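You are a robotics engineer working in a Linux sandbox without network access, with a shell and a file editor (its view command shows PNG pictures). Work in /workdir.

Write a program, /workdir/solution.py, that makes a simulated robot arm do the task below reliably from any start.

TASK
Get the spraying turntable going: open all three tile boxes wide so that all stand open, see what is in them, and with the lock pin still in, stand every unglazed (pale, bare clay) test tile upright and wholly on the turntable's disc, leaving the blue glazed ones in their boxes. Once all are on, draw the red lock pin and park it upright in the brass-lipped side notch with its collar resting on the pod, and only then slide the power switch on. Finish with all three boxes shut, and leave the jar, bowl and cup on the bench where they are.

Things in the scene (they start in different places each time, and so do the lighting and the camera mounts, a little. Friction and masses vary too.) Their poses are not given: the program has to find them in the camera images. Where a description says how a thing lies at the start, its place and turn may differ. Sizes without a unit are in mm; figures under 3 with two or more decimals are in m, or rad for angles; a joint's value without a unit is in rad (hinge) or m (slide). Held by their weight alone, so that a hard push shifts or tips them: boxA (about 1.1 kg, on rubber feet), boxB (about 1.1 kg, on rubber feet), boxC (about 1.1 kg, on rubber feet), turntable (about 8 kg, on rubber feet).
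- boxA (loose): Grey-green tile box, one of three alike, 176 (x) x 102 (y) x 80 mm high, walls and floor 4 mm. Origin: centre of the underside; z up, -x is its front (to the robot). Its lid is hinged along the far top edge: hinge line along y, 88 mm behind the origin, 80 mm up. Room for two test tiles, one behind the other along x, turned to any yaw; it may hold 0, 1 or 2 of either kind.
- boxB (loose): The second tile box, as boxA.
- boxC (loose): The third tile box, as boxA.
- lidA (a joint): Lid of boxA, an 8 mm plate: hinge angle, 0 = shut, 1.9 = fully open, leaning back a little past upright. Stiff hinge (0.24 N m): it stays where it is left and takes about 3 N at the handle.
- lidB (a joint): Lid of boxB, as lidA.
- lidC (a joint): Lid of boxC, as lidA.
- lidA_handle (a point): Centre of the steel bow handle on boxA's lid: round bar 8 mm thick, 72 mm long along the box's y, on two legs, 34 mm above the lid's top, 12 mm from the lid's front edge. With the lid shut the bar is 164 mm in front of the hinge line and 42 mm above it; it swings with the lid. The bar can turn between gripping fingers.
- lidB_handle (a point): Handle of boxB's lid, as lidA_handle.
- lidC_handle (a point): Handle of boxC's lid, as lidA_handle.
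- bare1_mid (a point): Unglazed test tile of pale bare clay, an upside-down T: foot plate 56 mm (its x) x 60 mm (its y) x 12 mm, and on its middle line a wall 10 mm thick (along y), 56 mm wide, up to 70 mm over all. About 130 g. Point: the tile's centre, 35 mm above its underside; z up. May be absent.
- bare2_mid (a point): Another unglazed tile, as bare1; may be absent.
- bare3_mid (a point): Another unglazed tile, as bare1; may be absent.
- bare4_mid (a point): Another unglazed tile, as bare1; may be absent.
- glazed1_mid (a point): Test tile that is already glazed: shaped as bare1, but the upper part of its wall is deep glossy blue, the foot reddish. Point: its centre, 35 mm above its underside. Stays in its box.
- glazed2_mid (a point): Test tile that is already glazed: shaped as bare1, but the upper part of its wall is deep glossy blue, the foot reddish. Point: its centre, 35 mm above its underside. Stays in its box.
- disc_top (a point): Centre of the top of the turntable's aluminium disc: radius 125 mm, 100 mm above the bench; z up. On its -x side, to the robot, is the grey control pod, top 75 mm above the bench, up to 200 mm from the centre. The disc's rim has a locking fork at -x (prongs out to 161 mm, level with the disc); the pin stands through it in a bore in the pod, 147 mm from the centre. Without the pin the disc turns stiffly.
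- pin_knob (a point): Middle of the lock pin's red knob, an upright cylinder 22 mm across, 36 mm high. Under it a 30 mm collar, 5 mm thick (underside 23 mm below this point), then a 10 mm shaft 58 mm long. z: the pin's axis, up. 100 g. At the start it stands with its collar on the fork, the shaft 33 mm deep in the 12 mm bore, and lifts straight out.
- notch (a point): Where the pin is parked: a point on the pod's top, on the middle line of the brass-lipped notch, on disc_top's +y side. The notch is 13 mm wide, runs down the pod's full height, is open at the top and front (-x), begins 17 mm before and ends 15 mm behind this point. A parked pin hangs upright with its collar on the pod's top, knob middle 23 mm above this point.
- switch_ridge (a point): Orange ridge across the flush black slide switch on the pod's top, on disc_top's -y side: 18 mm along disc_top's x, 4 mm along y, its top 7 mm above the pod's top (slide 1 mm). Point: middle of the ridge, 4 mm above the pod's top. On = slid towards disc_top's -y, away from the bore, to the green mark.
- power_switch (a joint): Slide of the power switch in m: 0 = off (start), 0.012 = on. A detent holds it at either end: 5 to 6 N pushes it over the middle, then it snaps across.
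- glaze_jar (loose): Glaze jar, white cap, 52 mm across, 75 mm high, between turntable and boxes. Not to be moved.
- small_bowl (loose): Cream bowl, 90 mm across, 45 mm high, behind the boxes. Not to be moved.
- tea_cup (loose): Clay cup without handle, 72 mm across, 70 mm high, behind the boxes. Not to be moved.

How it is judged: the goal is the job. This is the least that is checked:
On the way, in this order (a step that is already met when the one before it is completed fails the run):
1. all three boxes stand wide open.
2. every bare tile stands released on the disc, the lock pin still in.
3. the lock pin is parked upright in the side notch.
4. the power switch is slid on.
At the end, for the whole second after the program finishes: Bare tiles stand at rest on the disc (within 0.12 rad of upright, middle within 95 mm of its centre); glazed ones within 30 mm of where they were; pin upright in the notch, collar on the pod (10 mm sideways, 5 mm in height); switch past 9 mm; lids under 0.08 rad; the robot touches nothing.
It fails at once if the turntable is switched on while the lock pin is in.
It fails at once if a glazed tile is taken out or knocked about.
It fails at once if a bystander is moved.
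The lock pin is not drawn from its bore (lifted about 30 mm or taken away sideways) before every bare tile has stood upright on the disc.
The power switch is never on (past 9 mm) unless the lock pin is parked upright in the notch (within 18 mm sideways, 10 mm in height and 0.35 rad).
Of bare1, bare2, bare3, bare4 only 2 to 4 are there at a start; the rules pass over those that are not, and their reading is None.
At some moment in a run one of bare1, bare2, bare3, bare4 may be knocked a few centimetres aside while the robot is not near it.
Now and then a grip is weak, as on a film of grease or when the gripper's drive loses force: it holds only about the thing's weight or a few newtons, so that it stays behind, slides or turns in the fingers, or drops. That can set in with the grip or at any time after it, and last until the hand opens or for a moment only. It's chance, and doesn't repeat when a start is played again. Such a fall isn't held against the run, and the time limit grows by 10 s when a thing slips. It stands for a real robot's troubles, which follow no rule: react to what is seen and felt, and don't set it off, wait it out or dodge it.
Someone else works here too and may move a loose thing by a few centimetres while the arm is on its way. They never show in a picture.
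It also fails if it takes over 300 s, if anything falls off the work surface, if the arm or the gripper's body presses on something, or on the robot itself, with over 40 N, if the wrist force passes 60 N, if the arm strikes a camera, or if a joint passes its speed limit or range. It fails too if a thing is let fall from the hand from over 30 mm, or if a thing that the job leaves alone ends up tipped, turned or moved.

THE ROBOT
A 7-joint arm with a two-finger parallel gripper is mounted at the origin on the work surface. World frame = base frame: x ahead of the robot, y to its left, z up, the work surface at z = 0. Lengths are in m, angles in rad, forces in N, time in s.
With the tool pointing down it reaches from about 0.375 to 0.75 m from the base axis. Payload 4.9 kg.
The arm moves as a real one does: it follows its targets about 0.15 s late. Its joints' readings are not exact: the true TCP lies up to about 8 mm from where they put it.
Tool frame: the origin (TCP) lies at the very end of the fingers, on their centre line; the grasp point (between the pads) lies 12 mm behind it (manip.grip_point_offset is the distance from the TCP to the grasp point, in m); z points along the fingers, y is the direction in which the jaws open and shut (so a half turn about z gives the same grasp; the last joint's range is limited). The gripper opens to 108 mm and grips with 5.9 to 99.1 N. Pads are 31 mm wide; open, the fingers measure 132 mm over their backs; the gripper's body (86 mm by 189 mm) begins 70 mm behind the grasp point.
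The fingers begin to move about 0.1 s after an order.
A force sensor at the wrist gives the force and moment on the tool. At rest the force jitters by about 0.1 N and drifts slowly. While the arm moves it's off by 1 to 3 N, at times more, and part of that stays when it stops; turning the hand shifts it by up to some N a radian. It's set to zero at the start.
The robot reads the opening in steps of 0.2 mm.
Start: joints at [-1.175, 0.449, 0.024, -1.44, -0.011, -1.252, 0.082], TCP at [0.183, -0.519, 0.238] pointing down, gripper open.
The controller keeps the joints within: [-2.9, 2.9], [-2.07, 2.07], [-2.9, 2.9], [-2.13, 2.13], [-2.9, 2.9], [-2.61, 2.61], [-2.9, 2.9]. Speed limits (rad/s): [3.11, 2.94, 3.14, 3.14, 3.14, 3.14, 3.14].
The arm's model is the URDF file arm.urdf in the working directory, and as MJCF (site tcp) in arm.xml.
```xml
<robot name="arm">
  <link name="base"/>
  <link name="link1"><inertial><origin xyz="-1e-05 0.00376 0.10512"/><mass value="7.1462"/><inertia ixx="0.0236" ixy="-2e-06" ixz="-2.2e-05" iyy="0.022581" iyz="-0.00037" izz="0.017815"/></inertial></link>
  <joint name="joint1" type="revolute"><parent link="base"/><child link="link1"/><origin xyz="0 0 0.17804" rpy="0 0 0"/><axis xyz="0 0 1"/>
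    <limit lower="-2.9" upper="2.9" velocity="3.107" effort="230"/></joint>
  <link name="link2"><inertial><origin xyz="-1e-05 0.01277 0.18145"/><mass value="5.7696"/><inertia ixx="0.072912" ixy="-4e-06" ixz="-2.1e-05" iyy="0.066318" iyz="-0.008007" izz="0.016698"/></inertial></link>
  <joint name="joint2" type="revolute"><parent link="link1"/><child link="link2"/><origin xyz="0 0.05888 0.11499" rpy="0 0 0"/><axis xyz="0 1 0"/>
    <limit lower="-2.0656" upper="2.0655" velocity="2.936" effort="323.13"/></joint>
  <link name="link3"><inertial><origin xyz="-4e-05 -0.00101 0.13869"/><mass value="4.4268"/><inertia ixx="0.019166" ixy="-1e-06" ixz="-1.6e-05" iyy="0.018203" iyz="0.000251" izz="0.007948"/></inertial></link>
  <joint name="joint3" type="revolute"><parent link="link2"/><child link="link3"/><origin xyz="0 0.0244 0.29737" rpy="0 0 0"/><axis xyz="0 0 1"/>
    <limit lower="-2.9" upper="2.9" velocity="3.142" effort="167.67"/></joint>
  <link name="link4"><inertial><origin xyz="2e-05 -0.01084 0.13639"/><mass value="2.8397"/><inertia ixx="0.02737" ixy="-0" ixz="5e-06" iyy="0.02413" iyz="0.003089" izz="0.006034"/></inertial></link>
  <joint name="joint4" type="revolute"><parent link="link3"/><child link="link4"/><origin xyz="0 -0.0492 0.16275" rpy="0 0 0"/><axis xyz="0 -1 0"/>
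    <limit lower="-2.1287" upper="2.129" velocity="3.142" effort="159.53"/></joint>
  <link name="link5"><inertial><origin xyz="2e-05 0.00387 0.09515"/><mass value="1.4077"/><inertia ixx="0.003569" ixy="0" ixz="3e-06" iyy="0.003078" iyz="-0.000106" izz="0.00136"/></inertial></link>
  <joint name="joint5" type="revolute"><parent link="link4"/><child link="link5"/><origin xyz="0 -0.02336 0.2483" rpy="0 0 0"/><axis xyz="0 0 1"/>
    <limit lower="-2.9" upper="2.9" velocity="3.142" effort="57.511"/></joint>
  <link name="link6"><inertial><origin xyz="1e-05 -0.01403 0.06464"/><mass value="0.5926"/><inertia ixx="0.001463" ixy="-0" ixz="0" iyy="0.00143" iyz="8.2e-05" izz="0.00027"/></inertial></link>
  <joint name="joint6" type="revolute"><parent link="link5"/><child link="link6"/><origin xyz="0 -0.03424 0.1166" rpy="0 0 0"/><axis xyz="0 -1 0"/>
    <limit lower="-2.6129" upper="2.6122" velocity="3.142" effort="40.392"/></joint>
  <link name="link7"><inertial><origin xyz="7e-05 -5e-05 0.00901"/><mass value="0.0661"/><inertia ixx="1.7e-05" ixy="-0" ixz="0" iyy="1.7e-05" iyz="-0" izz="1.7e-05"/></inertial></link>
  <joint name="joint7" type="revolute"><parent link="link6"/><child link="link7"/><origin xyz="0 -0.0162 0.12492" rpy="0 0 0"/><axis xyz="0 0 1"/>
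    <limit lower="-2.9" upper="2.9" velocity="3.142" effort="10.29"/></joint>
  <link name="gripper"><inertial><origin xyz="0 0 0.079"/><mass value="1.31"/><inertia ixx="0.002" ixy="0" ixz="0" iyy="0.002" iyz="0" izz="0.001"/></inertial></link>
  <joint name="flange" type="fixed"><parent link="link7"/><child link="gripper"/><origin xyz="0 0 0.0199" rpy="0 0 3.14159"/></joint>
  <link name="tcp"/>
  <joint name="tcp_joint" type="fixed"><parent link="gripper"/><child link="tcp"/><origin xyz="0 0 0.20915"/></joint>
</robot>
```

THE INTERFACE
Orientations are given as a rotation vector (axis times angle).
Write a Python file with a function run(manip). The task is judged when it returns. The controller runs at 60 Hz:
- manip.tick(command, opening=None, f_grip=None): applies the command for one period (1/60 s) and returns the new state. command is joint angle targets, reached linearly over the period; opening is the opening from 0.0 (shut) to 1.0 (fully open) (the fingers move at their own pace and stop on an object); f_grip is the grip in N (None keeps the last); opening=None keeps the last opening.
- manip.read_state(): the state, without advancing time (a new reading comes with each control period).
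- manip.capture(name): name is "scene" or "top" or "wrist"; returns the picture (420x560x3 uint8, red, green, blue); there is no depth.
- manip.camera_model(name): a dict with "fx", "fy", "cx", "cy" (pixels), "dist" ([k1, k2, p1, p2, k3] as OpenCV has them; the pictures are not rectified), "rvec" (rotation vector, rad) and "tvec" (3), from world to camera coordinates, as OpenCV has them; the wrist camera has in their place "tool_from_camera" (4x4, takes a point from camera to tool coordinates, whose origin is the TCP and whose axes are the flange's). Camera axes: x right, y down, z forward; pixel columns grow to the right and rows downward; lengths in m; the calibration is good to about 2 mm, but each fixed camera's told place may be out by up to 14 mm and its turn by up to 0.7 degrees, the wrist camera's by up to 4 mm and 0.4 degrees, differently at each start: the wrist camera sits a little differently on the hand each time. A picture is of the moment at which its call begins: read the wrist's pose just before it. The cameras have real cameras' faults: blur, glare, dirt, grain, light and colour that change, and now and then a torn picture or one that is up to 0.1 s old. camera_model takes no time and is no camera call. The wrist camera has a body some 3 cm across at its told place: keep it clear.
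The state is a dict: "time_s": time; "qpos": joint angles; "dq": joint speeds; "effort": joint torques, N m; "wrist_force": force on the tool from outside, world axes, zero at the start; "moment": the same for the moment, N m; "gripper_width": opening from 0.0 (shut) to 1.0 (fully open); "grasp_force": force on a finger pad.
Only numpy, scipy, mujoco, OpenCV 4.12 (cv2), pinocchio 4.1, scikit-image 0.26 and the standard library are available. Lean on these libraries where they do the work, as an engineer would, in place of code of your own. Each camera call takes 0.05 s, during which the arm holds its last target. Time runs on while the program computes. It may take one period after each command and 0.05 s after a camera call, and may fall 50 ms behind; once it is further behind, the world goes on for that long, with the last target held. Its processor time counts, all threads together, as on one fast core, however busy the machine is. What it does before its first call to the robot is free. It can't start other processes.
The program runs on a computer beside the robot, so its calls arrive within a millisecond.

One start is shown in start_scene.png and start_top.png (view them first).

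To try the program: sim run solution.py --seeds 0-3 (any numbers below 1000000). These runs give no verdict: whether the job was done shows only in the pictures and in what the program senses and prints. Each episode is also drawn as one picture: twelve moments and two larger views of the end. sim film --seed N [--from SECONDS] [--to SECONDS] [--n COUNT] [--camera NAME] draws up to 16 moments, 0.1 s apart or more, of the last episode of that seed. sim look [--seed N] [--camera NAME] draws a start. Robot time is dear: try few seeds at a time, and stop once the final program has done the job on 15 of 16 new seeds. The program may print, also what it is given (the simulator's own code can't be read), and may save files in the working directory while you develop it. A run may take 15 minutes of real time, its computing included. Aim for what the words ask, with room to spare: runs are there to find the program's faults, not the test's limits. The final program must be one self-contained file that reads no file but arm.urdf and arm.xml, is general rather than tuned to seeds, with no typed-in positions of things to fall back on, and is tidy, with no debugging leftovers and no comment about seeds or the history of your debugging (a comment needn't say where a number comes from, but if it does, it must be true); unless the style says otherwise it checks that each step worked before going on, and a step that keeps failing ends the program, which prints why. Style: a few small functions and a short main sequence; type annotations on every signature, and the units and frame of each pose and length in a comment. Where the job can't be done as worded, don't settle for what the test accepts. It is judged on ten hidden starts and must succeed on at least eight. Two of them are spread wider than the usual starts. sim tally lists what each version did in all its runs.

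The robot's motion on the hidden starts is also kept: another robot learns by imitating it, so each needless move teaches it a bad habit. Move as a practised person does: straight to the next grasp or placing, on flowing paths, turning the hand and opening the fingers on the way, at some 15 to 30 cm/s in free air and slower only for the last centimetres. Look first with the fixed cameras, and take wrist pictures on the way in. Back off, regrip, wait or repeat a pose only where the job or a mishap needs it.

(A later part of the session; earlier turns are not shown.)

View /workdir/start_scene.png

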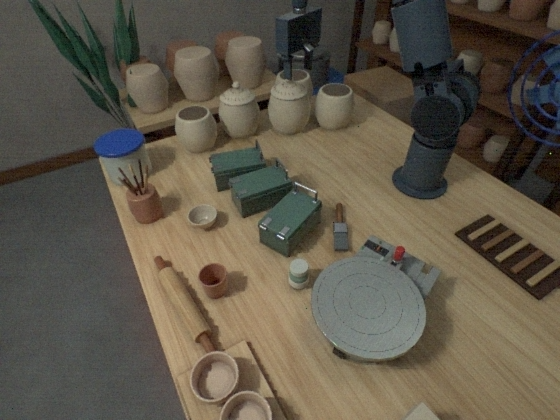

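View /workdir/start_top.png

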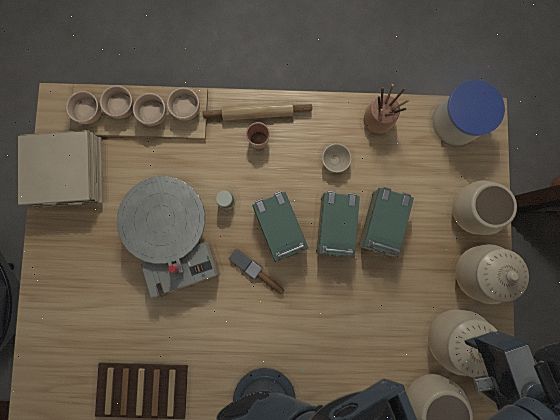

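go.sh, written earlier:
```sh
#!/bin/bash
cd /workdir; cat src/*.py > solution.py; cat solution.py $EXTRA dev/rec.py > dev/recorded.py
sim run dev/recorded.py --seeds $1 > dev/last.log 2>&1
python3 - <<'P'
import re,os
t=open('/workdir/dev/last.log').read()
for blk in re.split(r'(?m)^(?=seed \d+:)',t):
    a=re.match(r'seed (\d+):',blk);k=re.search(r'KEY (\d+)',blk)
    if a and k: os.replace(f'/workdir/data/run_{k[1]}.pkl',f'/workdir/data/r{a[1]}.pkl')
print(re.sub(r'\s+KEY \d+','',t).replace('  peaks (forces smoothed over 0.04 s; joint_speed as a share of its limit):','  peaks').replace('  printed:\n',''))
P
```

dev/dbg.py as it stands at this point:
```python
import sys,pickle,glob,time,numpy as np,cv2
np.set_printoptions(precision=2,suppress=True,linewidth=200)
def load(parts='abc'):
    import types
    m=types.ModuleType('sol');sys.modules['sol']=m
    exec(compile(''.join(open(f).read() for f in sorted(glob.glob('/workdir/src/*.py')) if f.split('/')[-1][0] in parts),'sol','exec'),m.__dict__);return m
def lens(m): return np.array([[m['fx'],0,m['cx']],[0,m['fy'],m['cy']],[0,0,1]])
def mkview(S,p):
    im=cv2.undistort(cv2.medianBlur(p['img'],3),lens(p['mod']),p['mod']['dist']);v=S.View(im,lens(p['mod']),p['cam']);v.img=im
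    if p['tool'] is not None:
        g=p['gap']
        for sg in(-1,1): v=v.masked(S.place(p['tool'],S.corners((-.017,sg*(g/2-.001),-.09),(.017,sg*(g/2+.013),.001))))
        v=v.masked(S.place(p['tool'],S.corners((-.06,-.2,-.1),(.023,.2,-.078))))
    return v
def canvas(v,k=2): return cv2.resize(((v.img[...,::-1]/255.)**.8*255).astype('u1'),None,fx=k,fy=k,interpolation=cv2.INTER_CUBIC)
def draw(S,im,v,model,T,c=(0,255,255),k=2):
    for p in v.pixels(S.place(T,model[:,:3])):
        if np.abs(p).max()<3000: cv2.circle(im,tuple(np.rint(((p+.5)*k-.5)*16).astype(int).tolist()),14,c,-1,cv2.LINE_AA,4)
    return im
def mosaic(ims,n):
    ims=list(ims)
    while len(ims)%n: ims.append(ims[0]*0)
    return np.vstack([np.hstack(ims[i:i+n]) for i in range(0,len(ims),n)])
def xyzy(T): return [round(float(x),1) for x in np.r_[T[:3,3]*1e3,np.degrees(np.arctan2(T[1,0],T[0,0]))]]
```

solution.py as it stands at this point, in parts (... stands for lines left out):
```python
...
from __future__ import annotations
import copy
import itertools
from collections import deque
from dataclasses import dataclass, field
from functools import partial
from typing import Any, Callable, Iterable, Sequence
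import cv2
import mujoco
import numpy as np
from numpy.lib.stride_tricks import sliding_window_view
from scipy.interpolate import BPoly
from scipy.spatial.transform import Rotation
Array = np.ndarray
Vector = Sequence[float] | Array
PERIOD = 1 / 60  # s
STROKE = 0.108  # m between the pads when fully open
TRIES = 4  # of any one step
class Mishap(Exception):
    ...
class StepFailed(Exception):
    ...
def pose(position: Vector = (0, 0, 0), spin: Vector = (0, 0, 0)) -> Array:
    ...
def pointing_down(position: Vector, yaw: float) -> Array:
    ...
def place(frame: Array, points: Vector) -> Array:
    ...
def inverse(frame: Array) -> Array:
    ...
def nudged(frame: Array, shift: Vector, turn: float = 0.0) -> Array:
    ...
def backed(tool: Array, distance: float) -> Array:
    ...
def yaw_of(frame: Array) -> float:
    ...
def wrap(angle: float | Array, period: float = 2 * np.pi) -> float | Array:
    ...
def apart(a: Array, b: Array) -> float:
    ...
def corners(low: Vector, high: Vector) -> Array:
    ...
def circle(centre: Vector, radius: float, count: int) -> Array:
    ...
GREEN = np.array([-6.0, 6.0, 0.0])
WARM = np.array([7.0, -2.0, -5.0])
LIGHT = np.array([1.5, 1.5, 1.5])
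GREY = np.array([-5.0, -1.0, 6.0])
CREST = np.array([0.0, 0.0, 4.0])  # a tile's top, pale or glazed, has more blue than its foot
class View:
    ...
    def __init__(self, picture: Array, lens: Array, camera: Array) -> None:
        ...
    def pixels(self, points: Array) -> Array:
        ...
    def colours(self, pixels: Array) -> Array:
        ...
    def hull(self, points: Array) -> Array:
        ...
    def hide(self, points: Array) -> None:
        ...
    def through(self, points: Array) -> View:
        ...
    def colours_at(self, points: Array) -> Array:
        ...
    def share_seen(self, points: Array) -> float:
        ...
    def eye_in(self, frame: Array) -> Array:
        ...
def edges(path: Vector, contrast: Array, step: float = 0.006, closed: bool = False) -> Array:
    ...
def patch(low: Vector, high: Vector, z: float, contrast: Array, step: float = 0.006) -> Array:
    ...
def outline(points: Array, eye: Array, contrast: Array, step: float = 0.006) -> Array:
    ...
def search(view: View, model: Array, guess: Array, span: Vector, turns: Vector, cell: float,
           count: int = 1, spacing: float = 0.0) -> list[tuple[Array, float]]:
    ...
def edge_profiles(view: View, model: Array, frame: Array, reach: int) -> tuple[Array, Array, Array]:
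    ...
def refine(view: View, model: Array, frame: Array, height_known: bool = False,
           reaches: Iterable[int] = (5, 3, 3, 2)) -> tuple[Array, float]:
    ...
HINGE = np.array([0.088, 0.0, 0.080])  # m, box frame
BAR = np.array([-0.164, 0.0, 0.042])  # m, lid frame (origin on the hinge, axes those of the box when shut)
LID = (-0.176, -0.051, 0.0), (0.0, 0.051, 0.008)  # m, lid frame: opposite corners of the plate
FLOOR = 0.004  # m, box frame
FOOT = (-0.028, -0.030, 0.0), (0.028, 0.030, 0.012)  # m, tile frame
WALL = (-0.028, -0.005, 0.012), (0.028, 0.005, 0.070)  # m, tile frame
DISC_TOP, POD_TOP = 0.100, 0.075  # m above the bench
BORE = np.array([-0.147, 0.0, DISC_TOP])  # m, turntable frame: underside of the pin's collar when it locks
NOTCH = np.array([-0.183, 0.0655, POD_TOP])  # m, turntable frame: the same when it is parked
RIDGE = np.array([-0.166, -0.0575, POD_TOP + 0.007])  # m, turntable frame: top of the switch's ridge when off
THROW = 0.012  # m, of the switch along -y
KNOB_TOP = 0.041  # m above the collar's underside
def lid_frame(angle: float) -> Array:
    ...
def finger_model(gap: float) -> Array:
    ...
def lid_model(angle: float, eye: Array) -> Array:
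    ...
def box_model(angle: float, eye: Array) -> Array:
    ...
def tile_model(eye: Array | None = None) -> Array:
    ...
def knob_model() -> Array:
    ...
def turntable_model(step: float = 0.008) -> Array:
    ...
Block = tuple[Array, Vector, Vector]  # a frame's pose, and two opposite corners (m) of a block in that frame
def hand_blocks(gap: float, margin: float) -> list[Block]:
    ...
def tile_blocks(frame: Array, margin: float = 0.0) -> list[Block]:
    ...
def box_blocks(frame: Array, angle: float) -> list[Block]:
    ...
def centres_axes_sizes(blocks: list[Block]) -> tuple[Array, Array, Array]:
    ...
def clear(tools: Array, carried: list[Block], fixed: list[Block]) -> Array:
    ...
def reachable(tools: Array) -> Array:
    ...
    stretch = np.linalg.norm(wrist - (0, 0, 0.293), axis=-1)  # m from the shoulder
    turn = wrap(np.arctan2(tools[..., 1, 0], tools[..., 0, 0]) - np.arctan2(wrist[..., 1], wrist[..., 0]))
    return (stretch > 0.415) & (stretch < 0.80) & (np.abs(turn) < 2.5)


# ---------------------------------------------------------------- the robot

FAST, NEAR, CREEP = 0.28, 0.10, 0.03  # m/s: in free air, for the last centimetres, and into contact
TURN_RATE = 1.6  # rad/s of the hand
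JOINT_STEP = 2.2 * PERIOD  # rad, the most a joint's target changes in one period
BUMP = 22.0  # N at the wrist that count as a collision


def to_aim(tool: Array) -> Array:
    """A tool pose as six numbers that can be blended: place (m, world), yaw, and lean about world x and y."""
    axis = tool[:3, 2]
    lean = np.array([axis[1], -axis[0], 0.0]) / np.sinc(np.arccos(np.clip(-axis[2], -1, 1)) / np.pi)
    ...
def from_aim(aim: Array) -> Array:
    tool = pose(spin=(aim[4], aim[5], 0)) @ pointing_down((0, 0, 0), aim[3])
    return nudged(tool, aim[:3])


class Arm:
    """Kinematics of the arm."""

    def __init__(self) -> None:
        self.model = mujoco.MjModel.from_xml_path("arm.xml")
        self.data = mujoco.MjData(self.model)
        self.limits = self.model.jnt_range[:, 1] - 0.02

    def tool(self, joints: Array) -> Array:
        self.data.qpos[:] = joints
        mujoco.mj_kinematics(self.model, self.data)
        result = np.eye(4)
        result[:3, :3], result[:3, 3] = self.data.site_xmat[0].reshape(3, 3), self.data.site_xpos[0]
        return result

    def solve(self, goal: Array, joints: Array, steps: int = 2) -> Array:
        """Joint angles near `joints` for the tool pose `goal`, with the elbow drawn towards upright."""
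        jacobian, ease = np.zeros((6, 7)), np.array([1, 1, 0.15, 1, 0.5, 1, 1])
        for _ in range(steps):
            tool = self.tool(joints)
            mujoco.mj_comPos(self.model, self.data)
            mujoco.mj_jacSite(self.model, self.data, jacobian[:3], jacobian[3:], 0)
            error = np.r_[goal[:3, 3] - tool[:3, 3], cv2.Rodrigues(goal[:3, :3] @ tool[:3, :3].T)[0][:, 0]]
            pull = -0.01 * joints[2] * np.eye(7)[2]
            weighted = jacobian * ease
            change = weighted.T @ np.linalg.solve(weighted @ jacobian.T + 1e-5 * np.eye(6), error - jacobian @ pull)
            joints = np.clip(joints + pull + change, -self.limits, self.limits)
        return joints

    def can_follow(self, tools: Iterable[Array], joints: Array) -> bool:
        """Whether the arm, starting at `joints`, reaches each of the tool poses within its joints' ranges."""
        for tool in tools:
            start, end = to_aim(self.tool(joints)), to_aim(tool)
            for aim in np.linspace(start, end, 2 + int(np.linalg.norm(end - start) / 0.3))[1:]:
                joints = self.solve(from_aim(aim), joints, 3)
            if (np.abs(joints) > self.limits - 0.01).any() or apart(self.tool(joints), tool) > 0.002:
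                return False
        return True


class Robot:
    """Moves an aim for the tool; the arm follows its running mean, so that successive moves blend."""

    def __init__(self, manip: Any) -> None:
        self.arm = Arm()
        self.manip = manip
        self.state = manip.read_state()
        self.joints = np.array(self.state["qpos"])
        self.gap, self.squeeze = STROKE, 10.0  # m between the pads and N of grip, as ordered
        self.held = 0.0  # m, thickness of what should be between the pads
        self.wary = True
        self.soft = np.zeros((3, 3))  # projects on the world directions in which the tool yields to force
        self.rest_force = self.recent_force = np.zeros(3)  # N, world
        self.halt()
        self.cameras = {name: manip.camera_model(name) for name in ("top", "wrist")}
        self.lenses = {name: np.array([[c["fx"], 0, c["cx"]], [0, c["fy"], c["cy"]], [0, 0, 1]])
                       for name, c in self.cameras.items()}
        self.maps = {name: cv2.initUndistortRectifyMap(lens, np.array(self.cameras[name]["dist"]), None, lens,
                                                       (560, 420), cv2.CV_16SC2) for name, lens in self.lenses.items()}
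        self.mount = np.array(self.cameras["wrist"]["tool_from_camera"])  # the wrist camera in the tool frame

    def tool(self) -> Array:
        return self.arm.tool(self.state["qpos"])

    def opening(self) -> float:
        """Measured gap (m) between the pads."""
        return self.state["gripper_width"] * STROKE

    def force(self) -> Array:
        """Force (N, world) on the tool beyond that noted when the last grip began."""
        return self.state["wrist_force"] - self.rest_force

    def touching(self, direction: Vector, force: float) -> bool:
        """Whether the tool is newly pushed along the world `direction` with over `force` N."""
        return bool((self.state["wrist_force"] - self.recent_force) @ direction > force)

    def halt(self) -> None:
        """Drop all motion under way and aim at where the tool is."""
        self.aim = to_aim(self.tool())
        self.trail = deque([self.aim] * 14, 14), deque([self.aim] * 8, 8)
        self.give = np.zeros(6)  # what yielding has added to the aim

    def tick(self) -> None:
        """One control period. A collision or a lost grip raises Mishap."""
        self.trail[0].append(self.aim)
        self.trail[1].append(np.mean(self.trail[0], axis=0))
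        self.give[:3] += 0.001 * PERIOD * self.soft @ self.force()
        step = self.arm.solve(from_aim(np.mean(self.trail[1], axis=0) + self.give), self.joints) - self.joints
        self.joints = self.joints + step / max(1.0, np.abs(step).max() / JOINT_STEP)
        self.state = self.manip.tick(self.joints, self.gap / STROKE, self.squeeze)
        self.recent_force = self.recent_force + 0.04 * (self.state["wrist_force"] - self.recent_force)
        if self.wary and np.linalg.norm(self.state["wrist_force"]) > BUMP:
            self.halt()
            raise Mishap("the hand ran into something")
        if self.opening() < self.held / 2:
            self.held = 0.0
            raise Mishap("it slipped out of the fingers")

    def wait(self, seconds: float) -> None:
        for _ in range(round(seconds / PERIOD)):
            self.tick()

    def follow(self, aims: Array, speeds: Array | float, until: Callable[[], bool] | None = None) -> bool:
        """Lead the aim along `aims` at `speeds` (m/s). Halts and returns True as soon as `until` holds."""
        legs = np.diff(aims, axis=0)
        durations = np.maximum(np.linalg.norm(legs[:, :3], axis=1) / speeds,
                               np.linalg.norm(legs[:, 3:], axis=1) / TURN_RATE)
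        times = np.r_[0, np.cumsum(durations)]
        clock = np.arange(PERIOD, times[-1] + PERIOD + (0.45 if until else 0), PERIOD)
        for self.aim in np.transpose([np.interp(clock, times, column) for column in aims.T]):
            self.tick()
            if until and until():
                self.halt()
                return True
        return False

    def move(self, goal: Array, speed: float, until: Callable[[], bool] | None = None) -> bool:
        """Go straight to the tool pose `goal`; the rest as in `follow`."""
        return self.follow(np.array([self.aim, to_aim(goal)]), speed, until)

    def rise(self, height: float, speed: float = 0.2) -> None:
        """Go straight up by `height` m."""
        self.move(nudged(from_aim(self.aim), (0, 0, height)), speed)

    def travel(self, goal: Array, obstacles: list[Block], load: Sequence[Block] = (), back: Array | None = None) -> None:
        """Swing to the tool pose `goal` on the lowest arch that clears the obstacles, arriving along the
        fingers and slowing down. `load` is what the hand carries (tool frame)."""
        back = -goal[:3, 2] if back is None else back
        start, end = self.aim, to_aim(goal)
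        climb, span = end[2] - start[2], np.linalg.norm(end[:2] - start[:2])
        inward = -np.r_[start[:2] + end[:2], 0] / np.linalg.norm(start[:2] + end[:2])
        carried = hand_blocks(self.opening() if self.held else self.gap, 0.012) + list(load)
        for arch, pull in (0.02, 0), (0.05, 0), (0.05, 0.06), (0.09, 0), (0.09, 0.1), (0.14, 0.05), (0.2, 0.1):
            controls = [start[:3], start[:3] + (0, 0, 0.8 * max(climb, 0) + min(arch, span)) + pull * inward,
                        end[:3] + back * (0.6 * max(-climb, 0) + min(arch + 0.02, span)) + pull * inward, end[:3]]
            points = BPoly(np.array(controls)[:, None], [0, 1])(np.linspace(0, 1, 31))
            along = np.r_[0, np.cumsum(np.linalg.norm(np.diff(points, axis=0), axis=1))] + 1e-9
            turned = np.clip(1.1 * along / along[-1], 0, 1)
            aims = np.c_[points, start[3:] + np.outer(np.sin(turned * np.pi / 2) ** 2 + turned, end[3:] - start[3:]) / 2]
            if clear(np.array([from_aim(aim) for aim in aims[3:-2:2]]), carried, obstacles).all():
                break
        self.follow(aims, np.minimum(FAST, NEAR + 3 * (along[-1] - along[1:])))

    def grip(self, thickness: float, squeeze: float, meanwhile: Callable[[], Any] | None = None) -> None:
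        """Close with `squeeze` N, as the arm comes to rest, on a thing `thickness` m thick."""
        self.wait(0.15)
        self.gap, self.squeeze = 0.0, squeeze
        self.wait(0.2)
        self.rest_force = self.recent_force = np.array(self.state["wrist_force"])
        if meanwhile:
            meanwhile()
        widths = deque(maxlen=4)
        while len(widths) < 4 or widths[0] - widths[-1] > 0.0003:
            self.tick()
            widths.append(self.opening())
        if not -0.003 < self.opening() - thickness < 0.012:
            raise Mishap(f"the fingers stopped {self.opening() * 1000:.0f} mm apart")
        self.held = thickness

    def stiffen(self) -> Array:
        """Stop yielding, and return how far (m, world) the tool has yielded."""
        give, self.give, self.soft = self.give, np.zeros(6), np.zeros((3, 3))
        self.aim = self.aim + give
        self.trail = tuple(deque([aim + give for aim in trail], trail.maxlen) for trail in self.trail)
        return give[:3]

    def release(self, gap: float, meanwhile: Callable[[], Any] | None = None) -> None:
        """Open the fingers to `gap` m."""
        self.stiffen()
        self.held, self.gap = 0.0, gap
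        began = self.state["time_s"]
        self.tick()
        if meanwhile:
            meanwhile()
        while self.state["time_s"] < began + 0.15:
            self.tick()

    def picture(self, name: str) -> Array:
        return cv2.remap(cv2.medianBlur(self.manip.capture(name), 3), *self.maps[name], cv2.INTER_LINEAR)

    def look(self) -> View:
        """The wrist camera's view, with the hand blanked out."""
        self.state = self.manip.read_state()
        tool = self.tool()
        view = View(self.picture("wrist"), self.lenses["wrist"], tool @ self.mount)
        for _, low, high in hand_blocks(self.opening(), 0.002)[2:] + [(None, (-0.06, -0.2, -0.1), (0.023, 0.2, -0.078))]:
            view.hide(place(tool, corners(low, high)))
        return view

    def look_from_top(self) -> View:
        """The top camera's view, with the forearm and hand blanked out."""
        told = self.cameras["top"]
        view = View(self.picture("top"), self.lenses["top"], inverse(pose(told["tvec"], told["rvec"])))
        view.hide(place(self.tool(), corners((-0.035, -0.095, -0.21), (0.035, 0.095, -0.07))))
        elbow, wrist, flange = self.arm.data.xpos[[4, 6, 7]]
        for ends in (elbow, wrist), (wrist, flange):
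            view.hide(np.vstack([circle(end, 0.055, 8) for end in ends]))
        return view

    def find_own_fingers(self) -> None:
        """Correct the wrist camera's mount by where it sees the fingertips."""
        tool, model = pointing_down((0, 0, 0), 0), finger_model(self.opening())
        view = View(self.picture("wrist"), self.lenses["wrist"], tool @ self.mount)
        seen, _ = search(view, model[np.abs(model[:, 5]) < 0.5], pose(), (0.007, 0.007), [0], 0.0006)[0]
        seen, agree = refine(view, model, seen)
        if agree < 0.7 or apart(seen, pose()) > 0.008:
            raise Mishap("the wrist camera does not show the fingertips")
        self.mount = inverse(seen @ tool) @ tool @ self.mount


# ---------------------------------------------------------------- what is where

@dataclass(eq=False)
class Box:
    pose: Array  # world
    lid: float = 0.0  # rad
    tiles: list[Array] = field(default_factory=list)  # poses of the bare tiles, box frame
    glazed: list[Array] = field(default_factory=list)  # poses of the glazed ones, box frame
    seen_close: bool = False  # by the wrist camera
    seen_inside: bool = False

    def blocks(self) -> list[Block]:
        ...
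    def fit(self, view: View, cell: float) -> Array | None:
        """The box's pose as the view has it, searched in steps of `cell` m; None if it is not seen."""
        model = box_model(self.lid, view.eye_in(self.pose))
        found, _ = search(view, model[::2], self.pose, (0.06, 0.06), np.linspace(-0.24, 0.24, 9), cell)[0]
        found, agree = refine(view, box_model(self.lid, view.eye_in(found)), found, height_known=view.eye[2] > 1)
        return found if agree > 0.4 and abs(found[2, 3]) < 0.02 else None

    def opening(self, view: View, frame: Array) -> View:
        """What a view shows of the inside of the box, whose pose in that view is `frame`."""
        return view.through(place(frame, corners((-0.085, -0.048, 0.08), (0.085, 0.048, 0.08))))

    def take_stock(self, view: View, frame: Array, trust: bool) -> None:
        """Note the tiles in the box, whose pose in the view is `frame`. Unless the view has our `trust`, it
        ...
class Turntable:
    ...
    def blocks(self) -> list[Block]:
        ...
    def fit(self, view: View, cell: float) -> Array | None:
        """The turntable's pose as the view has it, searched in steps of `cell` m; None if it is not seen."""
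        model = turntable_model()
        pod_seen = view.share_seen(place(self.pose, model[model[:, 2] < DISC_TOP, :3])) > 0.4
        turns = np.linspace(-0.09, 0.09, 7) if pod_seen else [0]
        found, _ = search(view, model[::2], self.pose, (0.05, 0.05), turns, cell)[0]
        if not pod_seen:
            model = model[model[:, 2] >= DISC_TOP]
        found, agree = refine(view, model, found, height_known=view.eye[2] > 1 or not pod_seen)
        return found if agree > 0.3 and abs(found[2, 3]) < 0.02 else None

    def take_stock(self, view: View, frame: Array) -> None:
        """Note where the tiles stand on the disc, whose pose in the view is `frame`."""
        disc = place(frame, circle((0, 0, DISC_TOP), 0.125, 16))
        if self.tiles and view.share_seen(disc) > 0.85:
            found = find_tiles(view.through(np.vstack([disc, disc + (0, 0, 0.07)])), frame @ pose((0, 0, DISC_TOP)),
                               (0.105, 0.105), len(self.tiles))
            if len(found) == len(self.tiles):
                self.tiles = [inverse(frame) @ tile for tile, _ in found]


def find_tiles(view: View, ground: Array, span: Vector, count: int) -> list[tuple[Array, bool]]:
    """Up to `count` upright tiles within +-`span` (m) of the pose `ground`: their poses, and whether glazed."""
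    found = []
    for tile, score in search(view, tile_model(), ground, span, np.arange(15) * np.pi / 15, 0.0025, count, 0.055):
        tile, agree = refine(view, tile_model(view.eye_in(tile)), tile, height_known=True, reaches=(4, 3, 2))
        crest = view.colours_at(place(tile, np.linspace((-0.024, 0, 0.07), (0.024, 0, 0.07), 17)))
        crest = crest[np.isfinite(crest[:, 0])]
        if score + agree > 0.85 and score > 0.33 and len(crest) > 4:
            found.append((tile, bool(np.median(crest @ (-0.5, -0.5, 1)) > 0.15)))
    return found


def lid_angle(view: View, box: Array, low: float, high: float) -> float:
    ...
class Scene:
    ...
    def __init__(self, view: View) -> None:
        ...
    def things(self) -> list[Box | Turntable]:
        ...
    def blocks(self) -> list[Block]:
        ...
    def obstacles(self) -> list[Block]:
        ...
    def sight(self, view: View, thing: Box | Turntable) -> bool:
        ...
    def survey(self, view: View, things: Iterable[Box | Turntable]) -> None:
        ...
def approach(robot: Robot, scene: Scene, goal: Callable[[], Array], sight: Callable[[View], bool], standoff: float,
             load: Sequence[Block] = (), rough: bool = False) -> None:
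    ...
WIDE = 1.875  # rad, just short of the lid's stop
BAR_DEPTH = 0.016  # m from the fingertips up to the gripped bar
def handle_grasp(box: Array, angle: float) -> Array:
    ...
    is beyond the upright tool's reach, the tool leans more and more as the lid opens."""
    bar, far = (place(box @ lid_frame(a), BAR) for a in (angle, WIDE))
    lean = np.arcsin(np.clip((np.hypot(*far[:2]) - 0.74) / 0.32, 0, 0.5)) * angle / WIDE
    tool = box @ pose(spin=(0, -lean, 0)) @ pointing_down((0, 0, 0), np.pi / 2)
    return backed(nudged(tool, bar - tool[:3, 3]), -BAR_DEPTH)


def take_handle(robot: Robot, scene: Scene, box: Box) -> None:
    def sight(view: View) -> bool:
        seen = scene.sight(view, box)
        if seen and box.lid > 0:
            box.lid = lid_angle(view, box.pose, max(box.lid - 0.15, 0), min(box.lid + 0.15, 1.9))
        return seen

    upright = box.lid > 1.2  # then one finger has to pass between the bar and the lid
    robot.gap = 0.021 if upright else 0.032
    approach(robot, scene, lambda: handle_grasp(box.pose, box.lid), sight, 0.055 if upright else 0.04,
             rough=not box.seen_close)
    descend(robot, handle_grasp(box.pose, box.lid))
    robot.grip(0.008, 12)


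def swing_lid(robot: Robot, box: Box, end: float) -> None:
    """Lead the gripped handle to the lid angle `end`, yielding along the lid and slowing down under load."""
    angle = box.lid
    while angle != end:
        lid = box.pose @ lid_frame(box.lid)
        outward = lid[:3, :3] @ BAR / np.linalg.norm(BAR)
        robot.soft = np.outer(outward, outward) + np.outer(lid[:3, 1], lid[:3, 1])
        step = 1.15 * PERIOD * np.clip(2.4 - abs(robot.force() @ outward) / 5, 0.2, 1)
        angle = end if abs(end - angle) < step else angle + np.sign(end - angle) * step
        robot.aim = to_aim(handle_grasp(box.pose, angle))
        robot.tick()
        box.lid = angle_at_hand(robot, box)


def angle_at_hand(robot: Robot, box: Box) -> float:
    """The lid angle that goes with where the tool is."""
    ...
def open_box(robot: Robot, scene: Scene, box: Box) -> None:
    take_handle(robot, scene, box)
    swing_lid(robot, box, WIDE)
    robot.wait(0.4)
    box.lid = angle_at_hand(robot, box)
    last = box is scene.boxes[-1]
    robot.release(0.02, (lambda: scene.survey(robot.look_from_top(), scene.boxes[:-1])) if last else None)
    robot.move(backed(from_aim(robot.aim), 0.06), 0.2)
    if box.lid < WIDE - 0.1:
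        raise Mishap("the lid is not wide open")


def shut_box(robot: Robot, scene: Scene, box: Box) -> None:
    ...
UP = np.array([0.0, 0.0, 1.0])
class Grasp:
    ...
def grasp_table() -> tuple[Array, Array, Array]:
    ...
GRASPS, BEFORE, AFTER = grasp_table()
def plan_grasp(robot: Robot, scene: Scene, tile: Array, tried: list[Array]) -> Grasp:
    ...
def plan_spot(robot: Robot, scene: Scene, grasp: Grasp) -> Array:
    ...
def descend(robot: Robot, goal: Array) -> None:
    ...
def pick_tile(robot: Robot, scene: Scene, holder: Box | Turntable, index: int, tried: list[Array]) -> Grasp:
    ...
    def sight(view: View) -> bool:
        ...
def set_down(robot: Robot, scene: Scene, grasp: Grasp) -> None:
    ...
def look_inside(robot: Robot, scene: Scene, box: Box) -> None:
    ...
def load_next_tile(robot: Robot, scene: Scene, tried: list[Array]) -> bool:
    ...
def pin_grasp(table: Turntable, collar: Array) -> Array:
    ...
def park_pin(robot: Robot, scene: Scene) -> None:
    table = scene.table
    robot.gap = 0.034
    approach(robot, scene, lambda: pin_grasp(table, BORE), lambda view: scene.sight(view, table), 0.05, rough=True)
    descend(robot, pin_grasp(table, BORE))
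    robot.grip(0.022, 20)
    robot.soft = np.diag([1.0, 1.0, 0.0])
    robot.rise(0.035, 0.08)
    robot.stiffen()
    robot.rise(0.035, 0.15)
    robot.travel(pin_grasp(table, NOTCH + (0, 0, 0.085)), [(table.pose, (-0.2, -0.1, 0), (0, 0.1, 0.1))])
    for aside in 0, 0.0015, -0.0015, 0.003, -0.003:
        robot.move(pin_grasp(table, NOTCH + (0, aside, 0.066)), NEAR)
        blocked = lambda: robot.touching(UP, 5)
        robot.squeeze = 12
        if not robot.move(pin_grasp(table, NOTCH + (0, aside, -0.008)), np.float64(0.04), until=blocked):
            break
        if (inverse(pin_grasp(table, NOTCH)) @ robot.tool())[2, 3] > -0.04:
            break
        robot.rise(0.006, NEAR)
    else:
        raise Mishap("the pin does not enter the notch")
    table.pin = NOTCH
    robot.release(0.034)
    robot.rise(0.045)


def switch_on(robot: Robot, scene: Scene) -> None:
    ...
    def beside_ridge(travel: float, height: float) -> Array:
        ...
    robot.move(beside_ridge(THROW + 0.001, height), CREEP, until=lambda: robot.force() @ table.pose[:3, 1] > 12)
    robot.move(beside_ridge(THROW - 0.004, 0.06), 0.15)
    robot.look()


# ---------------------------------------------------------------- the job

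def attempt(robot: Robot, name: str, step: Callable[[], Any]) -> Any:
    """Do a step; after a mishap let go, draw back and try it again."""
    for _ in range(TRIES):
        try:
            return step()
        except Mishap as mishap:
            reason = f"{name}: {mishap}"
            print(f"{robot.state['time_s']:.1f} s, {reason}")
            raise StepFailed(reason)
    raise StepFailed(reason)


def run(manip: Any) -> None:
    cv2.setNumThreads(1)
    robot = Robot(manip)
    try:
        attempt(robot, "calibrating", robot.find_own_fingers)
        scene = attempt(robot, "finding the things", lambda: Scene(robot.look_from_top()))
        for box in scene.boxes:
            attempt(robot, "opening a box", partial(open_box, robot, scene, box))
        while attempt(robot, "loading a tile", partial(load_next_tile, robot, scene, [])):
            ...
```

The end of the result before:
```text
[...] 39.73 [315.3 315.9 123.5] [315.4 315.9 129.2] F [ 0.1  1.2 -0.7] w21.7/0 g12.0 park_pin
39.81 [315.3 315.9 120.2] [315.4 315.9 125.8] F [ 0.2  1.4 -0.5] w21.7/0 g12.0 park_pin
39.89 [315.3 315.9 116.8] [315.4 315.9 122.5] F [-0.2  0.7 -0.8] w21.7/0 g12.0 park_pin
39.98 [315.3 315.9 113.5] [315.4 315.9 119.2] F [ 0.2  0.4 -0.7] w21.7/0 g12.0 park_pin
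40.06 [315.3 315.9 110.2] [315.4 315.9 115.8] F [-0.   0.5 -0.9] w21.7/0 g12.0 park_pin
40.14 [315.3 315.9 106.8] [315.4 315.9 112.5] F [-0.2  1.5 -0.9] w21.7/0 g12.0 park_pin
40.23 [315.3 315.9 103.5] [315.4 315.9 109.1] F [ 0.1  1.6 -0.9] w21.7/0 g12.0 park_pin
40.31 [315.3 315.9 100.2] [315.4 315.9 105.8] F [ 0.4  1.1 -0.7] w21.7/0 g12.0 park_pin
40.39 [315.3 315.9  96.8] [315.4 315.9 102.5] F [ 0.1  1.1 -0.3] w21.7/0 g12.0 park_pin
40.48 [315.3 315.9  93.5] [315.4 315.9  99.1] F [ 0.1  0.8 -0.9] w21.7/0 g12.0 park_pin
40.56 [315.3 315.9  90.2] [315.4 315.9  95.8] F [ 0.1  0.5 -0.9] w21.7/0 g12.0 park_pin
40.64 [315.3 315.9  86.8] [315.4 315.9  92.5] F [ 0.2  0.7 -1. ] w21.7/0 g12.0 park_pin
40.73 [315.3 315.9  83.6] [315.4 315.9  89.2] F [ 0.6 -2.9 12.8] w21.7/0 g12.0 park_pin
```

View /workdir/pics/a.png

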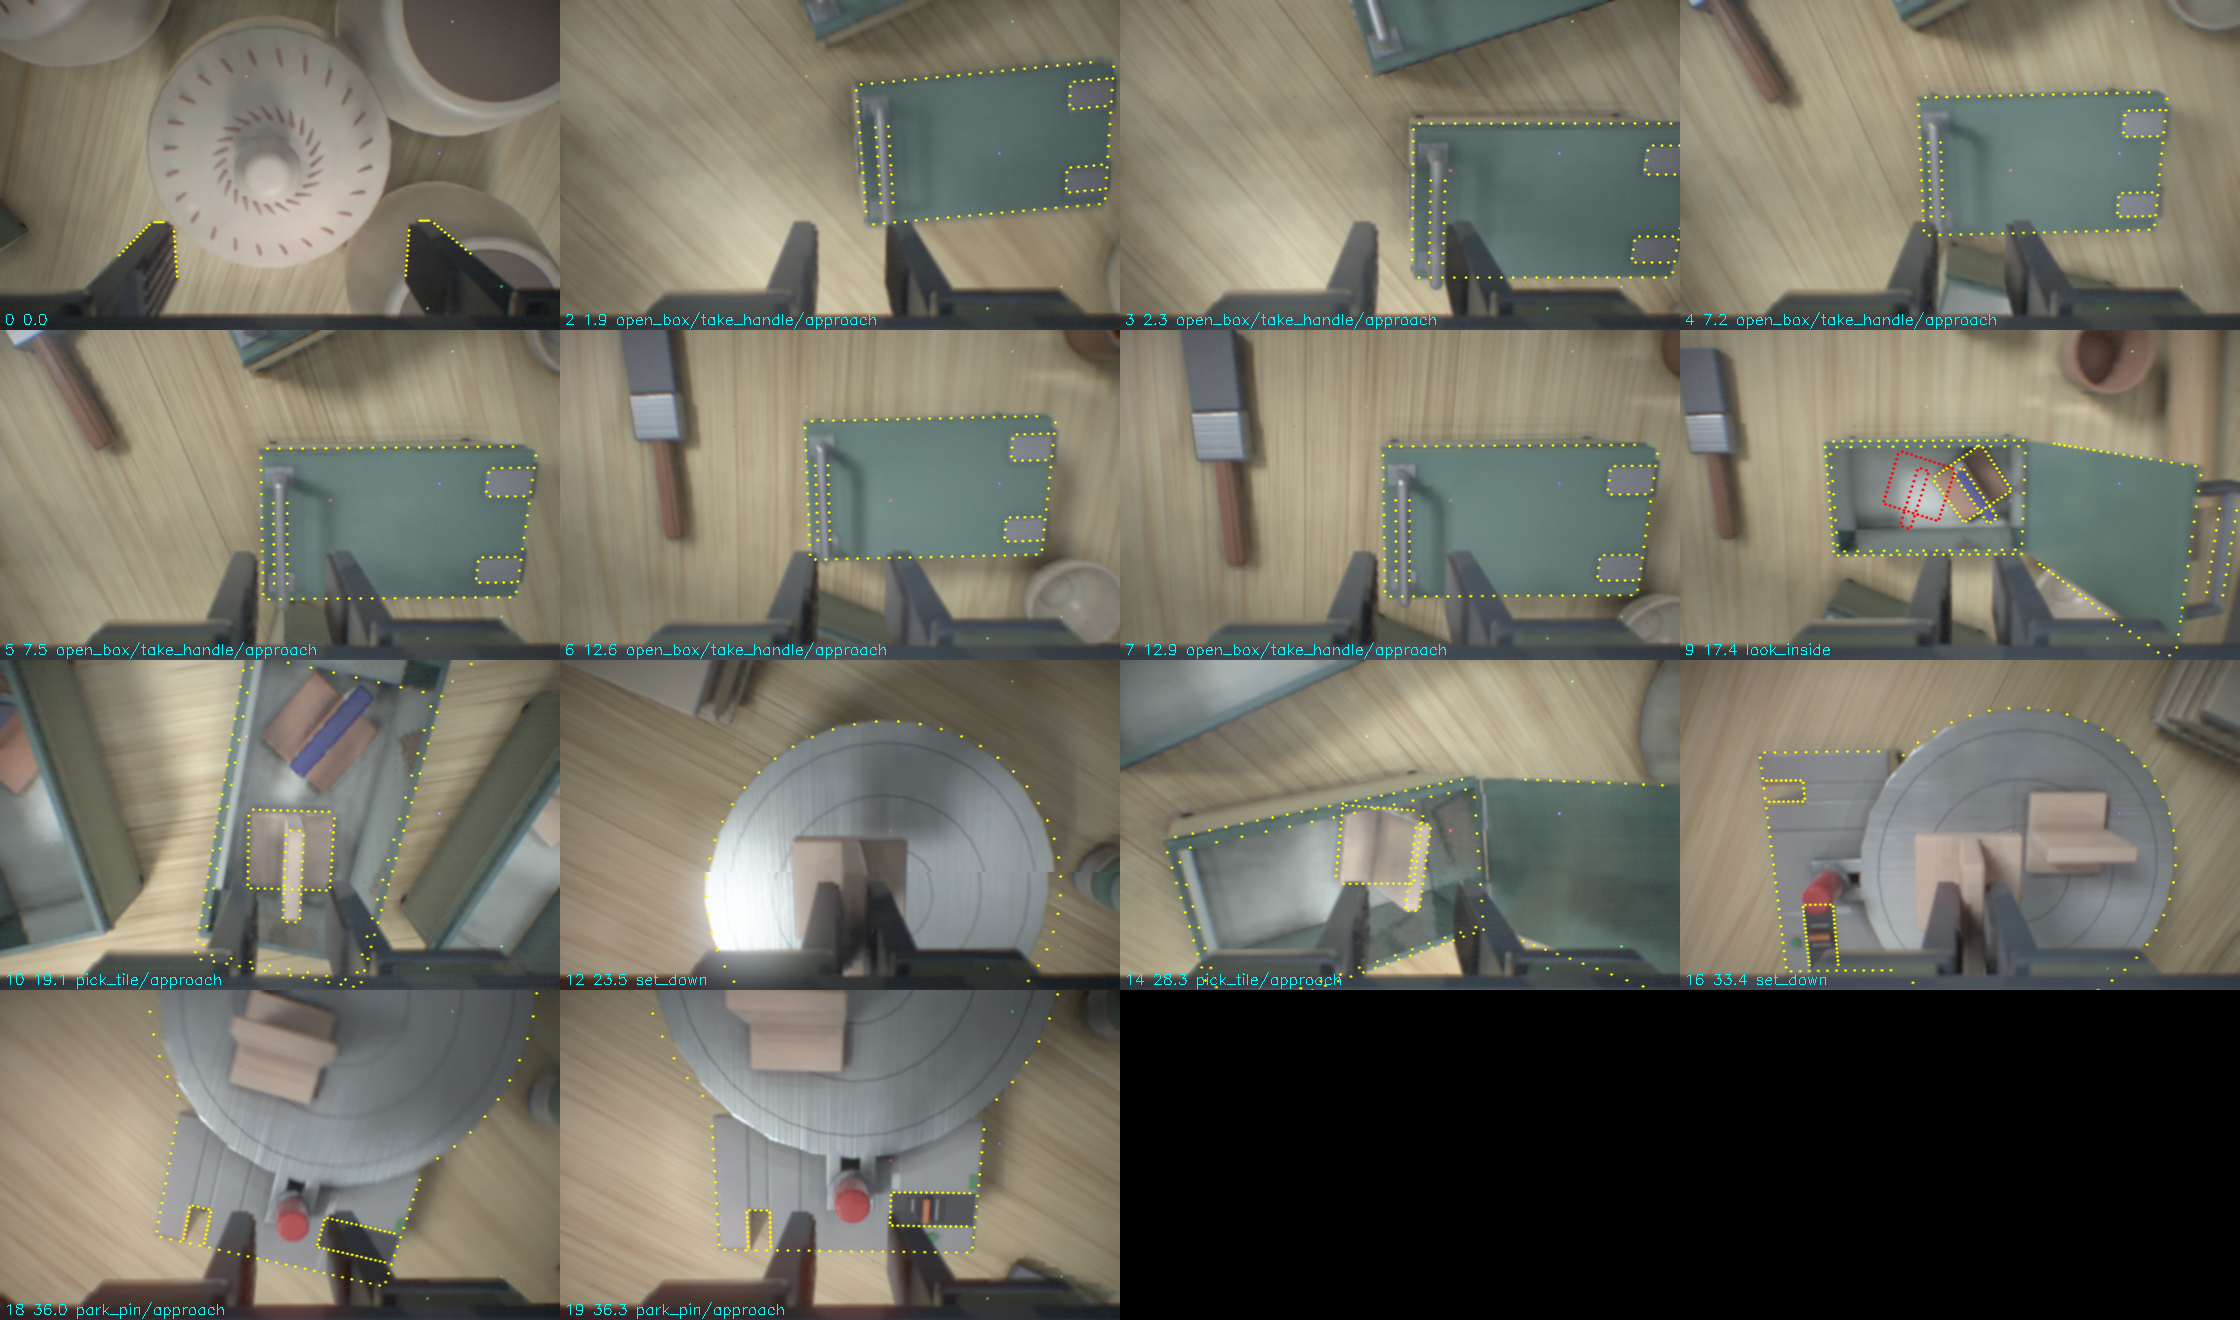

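```bash
cd /workdir; cat > dev/ed.py <<'E'
import glob
def sub(a,b,n=1):
    hits=[f for f in glob.glob('/workdir/src/*.py') if a in open(f).read()]
    assert len(hits)==1,(hits,a)
    s=open(hits[0]).read();assert n==0 or s.count(a)==n,(s.count(a),a);open(hits[0],'w').write(s.replace(a,b))
def between(a,b,new):
    hits=[f for f in glob.glob('/workdir/src/*.py') if a in open(f).read()];assert len(hits)==1,(hits,a)
    s=open(hits[0]).read();i=s.index(a);j=s.index(b,i) if b else len(s);open(hits[0],'w').write(s[:i]+new+s[j:])
E
cd dev; python3 - <<'E'
from ed import *
sub("BUMP = 22.0","BUMP = 30.0")
sub("FAST, NEAR, CREEP = 0.28, 0.10, 0.03","FAST, NEAR, CREEP = 0.28, 0.10, 0.025")
sub('''        self.wait(0.15)
        self.gap, self.squeeze = 0.0, squeeze
        self.wait(0.2)
        self.rest_force = self.recent_force = np.array(self.state["wrist_force"])
''','''        self.wait(0.25)
        self.gap, self.squeeze = 0.0, squeeze
        self.wait(0.13)
        self.rest_force = self.recent_force
        self.wait(0.05)
''')
between("        model = box_model(self.lid, view.eye_in(self.pose))","    def opening(self, view",'''        return track(view, lambda frame: box_model(self.lid, view.eye_in(frame)), self.pose, 0.24, cell)

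''')
between("        turns = np.linspace(-0.09, 0.09, 7) if pod_seen","    def take_stock(self, view: View, frame: Array) ->",'''        if pod_seen:
            return track(view, lambda _: model, self.pose, 0.09, cell)
        return track(view, lambda _: model[model[:, 2] >= DISC_TOP], self.pose, 0.0, cell)

''')
sub('''def find_tiles(''','''def track(view: View, model_at: Callable[[Array], Array], last: Array, turn: float, cell: float) -> Array | None:
    """The pose of a thing last seen at `last`, or None. Unless it clearly fits better up to 6 cm away and
    turned by up to `turn`, searched in steps of `cell` m, it is taken to be still there."""
    level = view.eye[2] > 1 or turn == 0  # these views tell little about height
    turns = np.linspace(-turn, turn, 1 + 2 * round(turn / 0.05))
    moved, _ = search(view, model_at(last)[::2], last, (0.06, 0.06), turns, cell)[0]
    found, agree = refine(view, model_at(moved), moved, level)
    if apart(found, last) > 0.003 and not level:
        still, agree_still = refine(view, model_at(last), last)
        if agree_still > agree - 0.08:
            found, agree = still, agree_still
    return found if agree > 0.35 and abs(found[2, 3]) < 0.02 else None


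def find_tiles(''')
between("def take_handle(","def swing_lid",'''def take_handle(robot: Robot, scene: Scene, box: Box) -> None:
    def sight(view: View) -> bool:
        if box.slipped:
            box.lid, box.slipped = lid_angle(view, box.pose, max(box.lid - 0.4, 0), min(box.lid + 0.2, 1.9)), False
        seen = scene.sight(view, box)
        if seen and box.lid > 1.3:
            box.lid = lid_angle(view, box.pose, box.lid - 0.1, min(box.lid + 0.1, 1.91))
        return seen

    raised = box.lid > 0.5  # then one finger has to pass between the bar and the lid
    robot.gap = 0.021 if raised else 0.032
    approach(robot, scene, lambda: handle_grasp(box.pose, box.lid), sight, 0.055 if raised else 0.04,
             rough=box.slipped or not box.seen_close)
    descend(robot, handle_grasp(box.pose, box.lid))
    robot.grip(0.008, 12)


''')
sub("    seen_inside: bool = False\n","    seen_inside: bool = False\n    slipped: bool = False  # the lid got away, so its angle is only a guess\n")
sub('''    angle = box.lid
    while angle != end:''','''    angle, box.slipped = box.lid, True
    while angle != end:''')
sub('''        box.lid = angle_at_hand(robot, box)


def angle_at''','''        box.lid = angle_at_hand(robot, box)
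    box.slipped = False


def angle_at''')
between("        if not robot.move(pin_grasp(table, NOTCH + (0, aside, -0.008))","        if (inverse(pin",'''        heights = 0.066, 0.052, 0.012, -0.008  # m of the collar above the pod; the shaft enters at 0.058
        path = [to_aim(pin_grasp(table, NOTCH + (0, aside, height))) for height in heights]
        if not robot.follow(np.array(path), np.array([0.035, 0.07, 0.02]), until=blocked):
            break
''')
between("def attempt(","def run(",'''def attempt(robot: Robot, name: str, step: Callable[[], Any]) -> Any:
    """Do a step; after a mishap let go, draw back and try it again."""
    for _ in range(TRIES):
        try:
            return step()
        except Mishap as mishap:
            reason = f"{name}: {mishap}"
            print(f"{robot.state['time_s']:.1f} s, {reason}")
            robot.wary = False
            robot.release(max(robot.opening() + 0.012, 0.02))
            robot.move(backed(from_aim(robot.aim), 0.04), NEAR)
            robot.wary = True
    raise StepFailed(reason)


''')
E
cd ..; dev/go.sh 0-3
```

```text
seed 0: ran (48.47 s, 0.27 s of it while the program computed)
  peaks {'wrist_N': 33.34, 'joint_speed': 0.53}
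    28.0 s, loading a tile: the wrist camera gives no steady fix
    39.1 s, switching on: the hand ran into something
    41.5 s, switching on: the hand ran into something
    43.9 s, switching on: the hand ran into something
    46.4 s, switching on: the hand ran into something
    Stopped, because a step keeps failing. switching on: the hand ran into something
seed 1: ran (53.24 s, 0.16 s of it while the program computed)
  peaks {'wrist_N': 34.06, 'joint_speed': 0.53}; upsets: ['bare2 knocked at 44.2 s']
    44.0 s, switching on: the hand ran into something
    46.4 s, switching on: the hand ran into something
    48.8 s, switching on: the hand ran into something
    51.2 s, switching on: the hand ran into something
    Stopped, because a step keeps failing. switching on: the hand ran into something
seed 2: ran (50.58 s, 0.21 s of it while the program computed)
  peaks {'wrist_N': 33.05, 'joint_speed': 0.4}
    41.5 s, switching on: the hand ran into something
    43.9 s, switching on: the hand ran into something
    46.2 s, switching on: the hand ran into something
    48.6 s, switching on: the hand ran into something
    Stopped, because a step keeps failing. switching on: the hand ran into something
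seed 3: ran (71.47 s, 0.3 s of it while the program computed)
  peaks {'wrist_N': 25.42, 'joint_speed': 0.55}; upsets: ['bare4 knocked at 42.6 s']
    Done: 3 tiles are on the disc.
seed 0 drawn, picture: /workdir/pics/film_39_0.png
seed 1 drawn, picture: /workdir/pics/film_39_1.png
seed 2 drawn, picture: /workdir/pics/film_39_2.png
seed 3 drawn, picture: /workdir/pics/film_39_3.png
4 run
```

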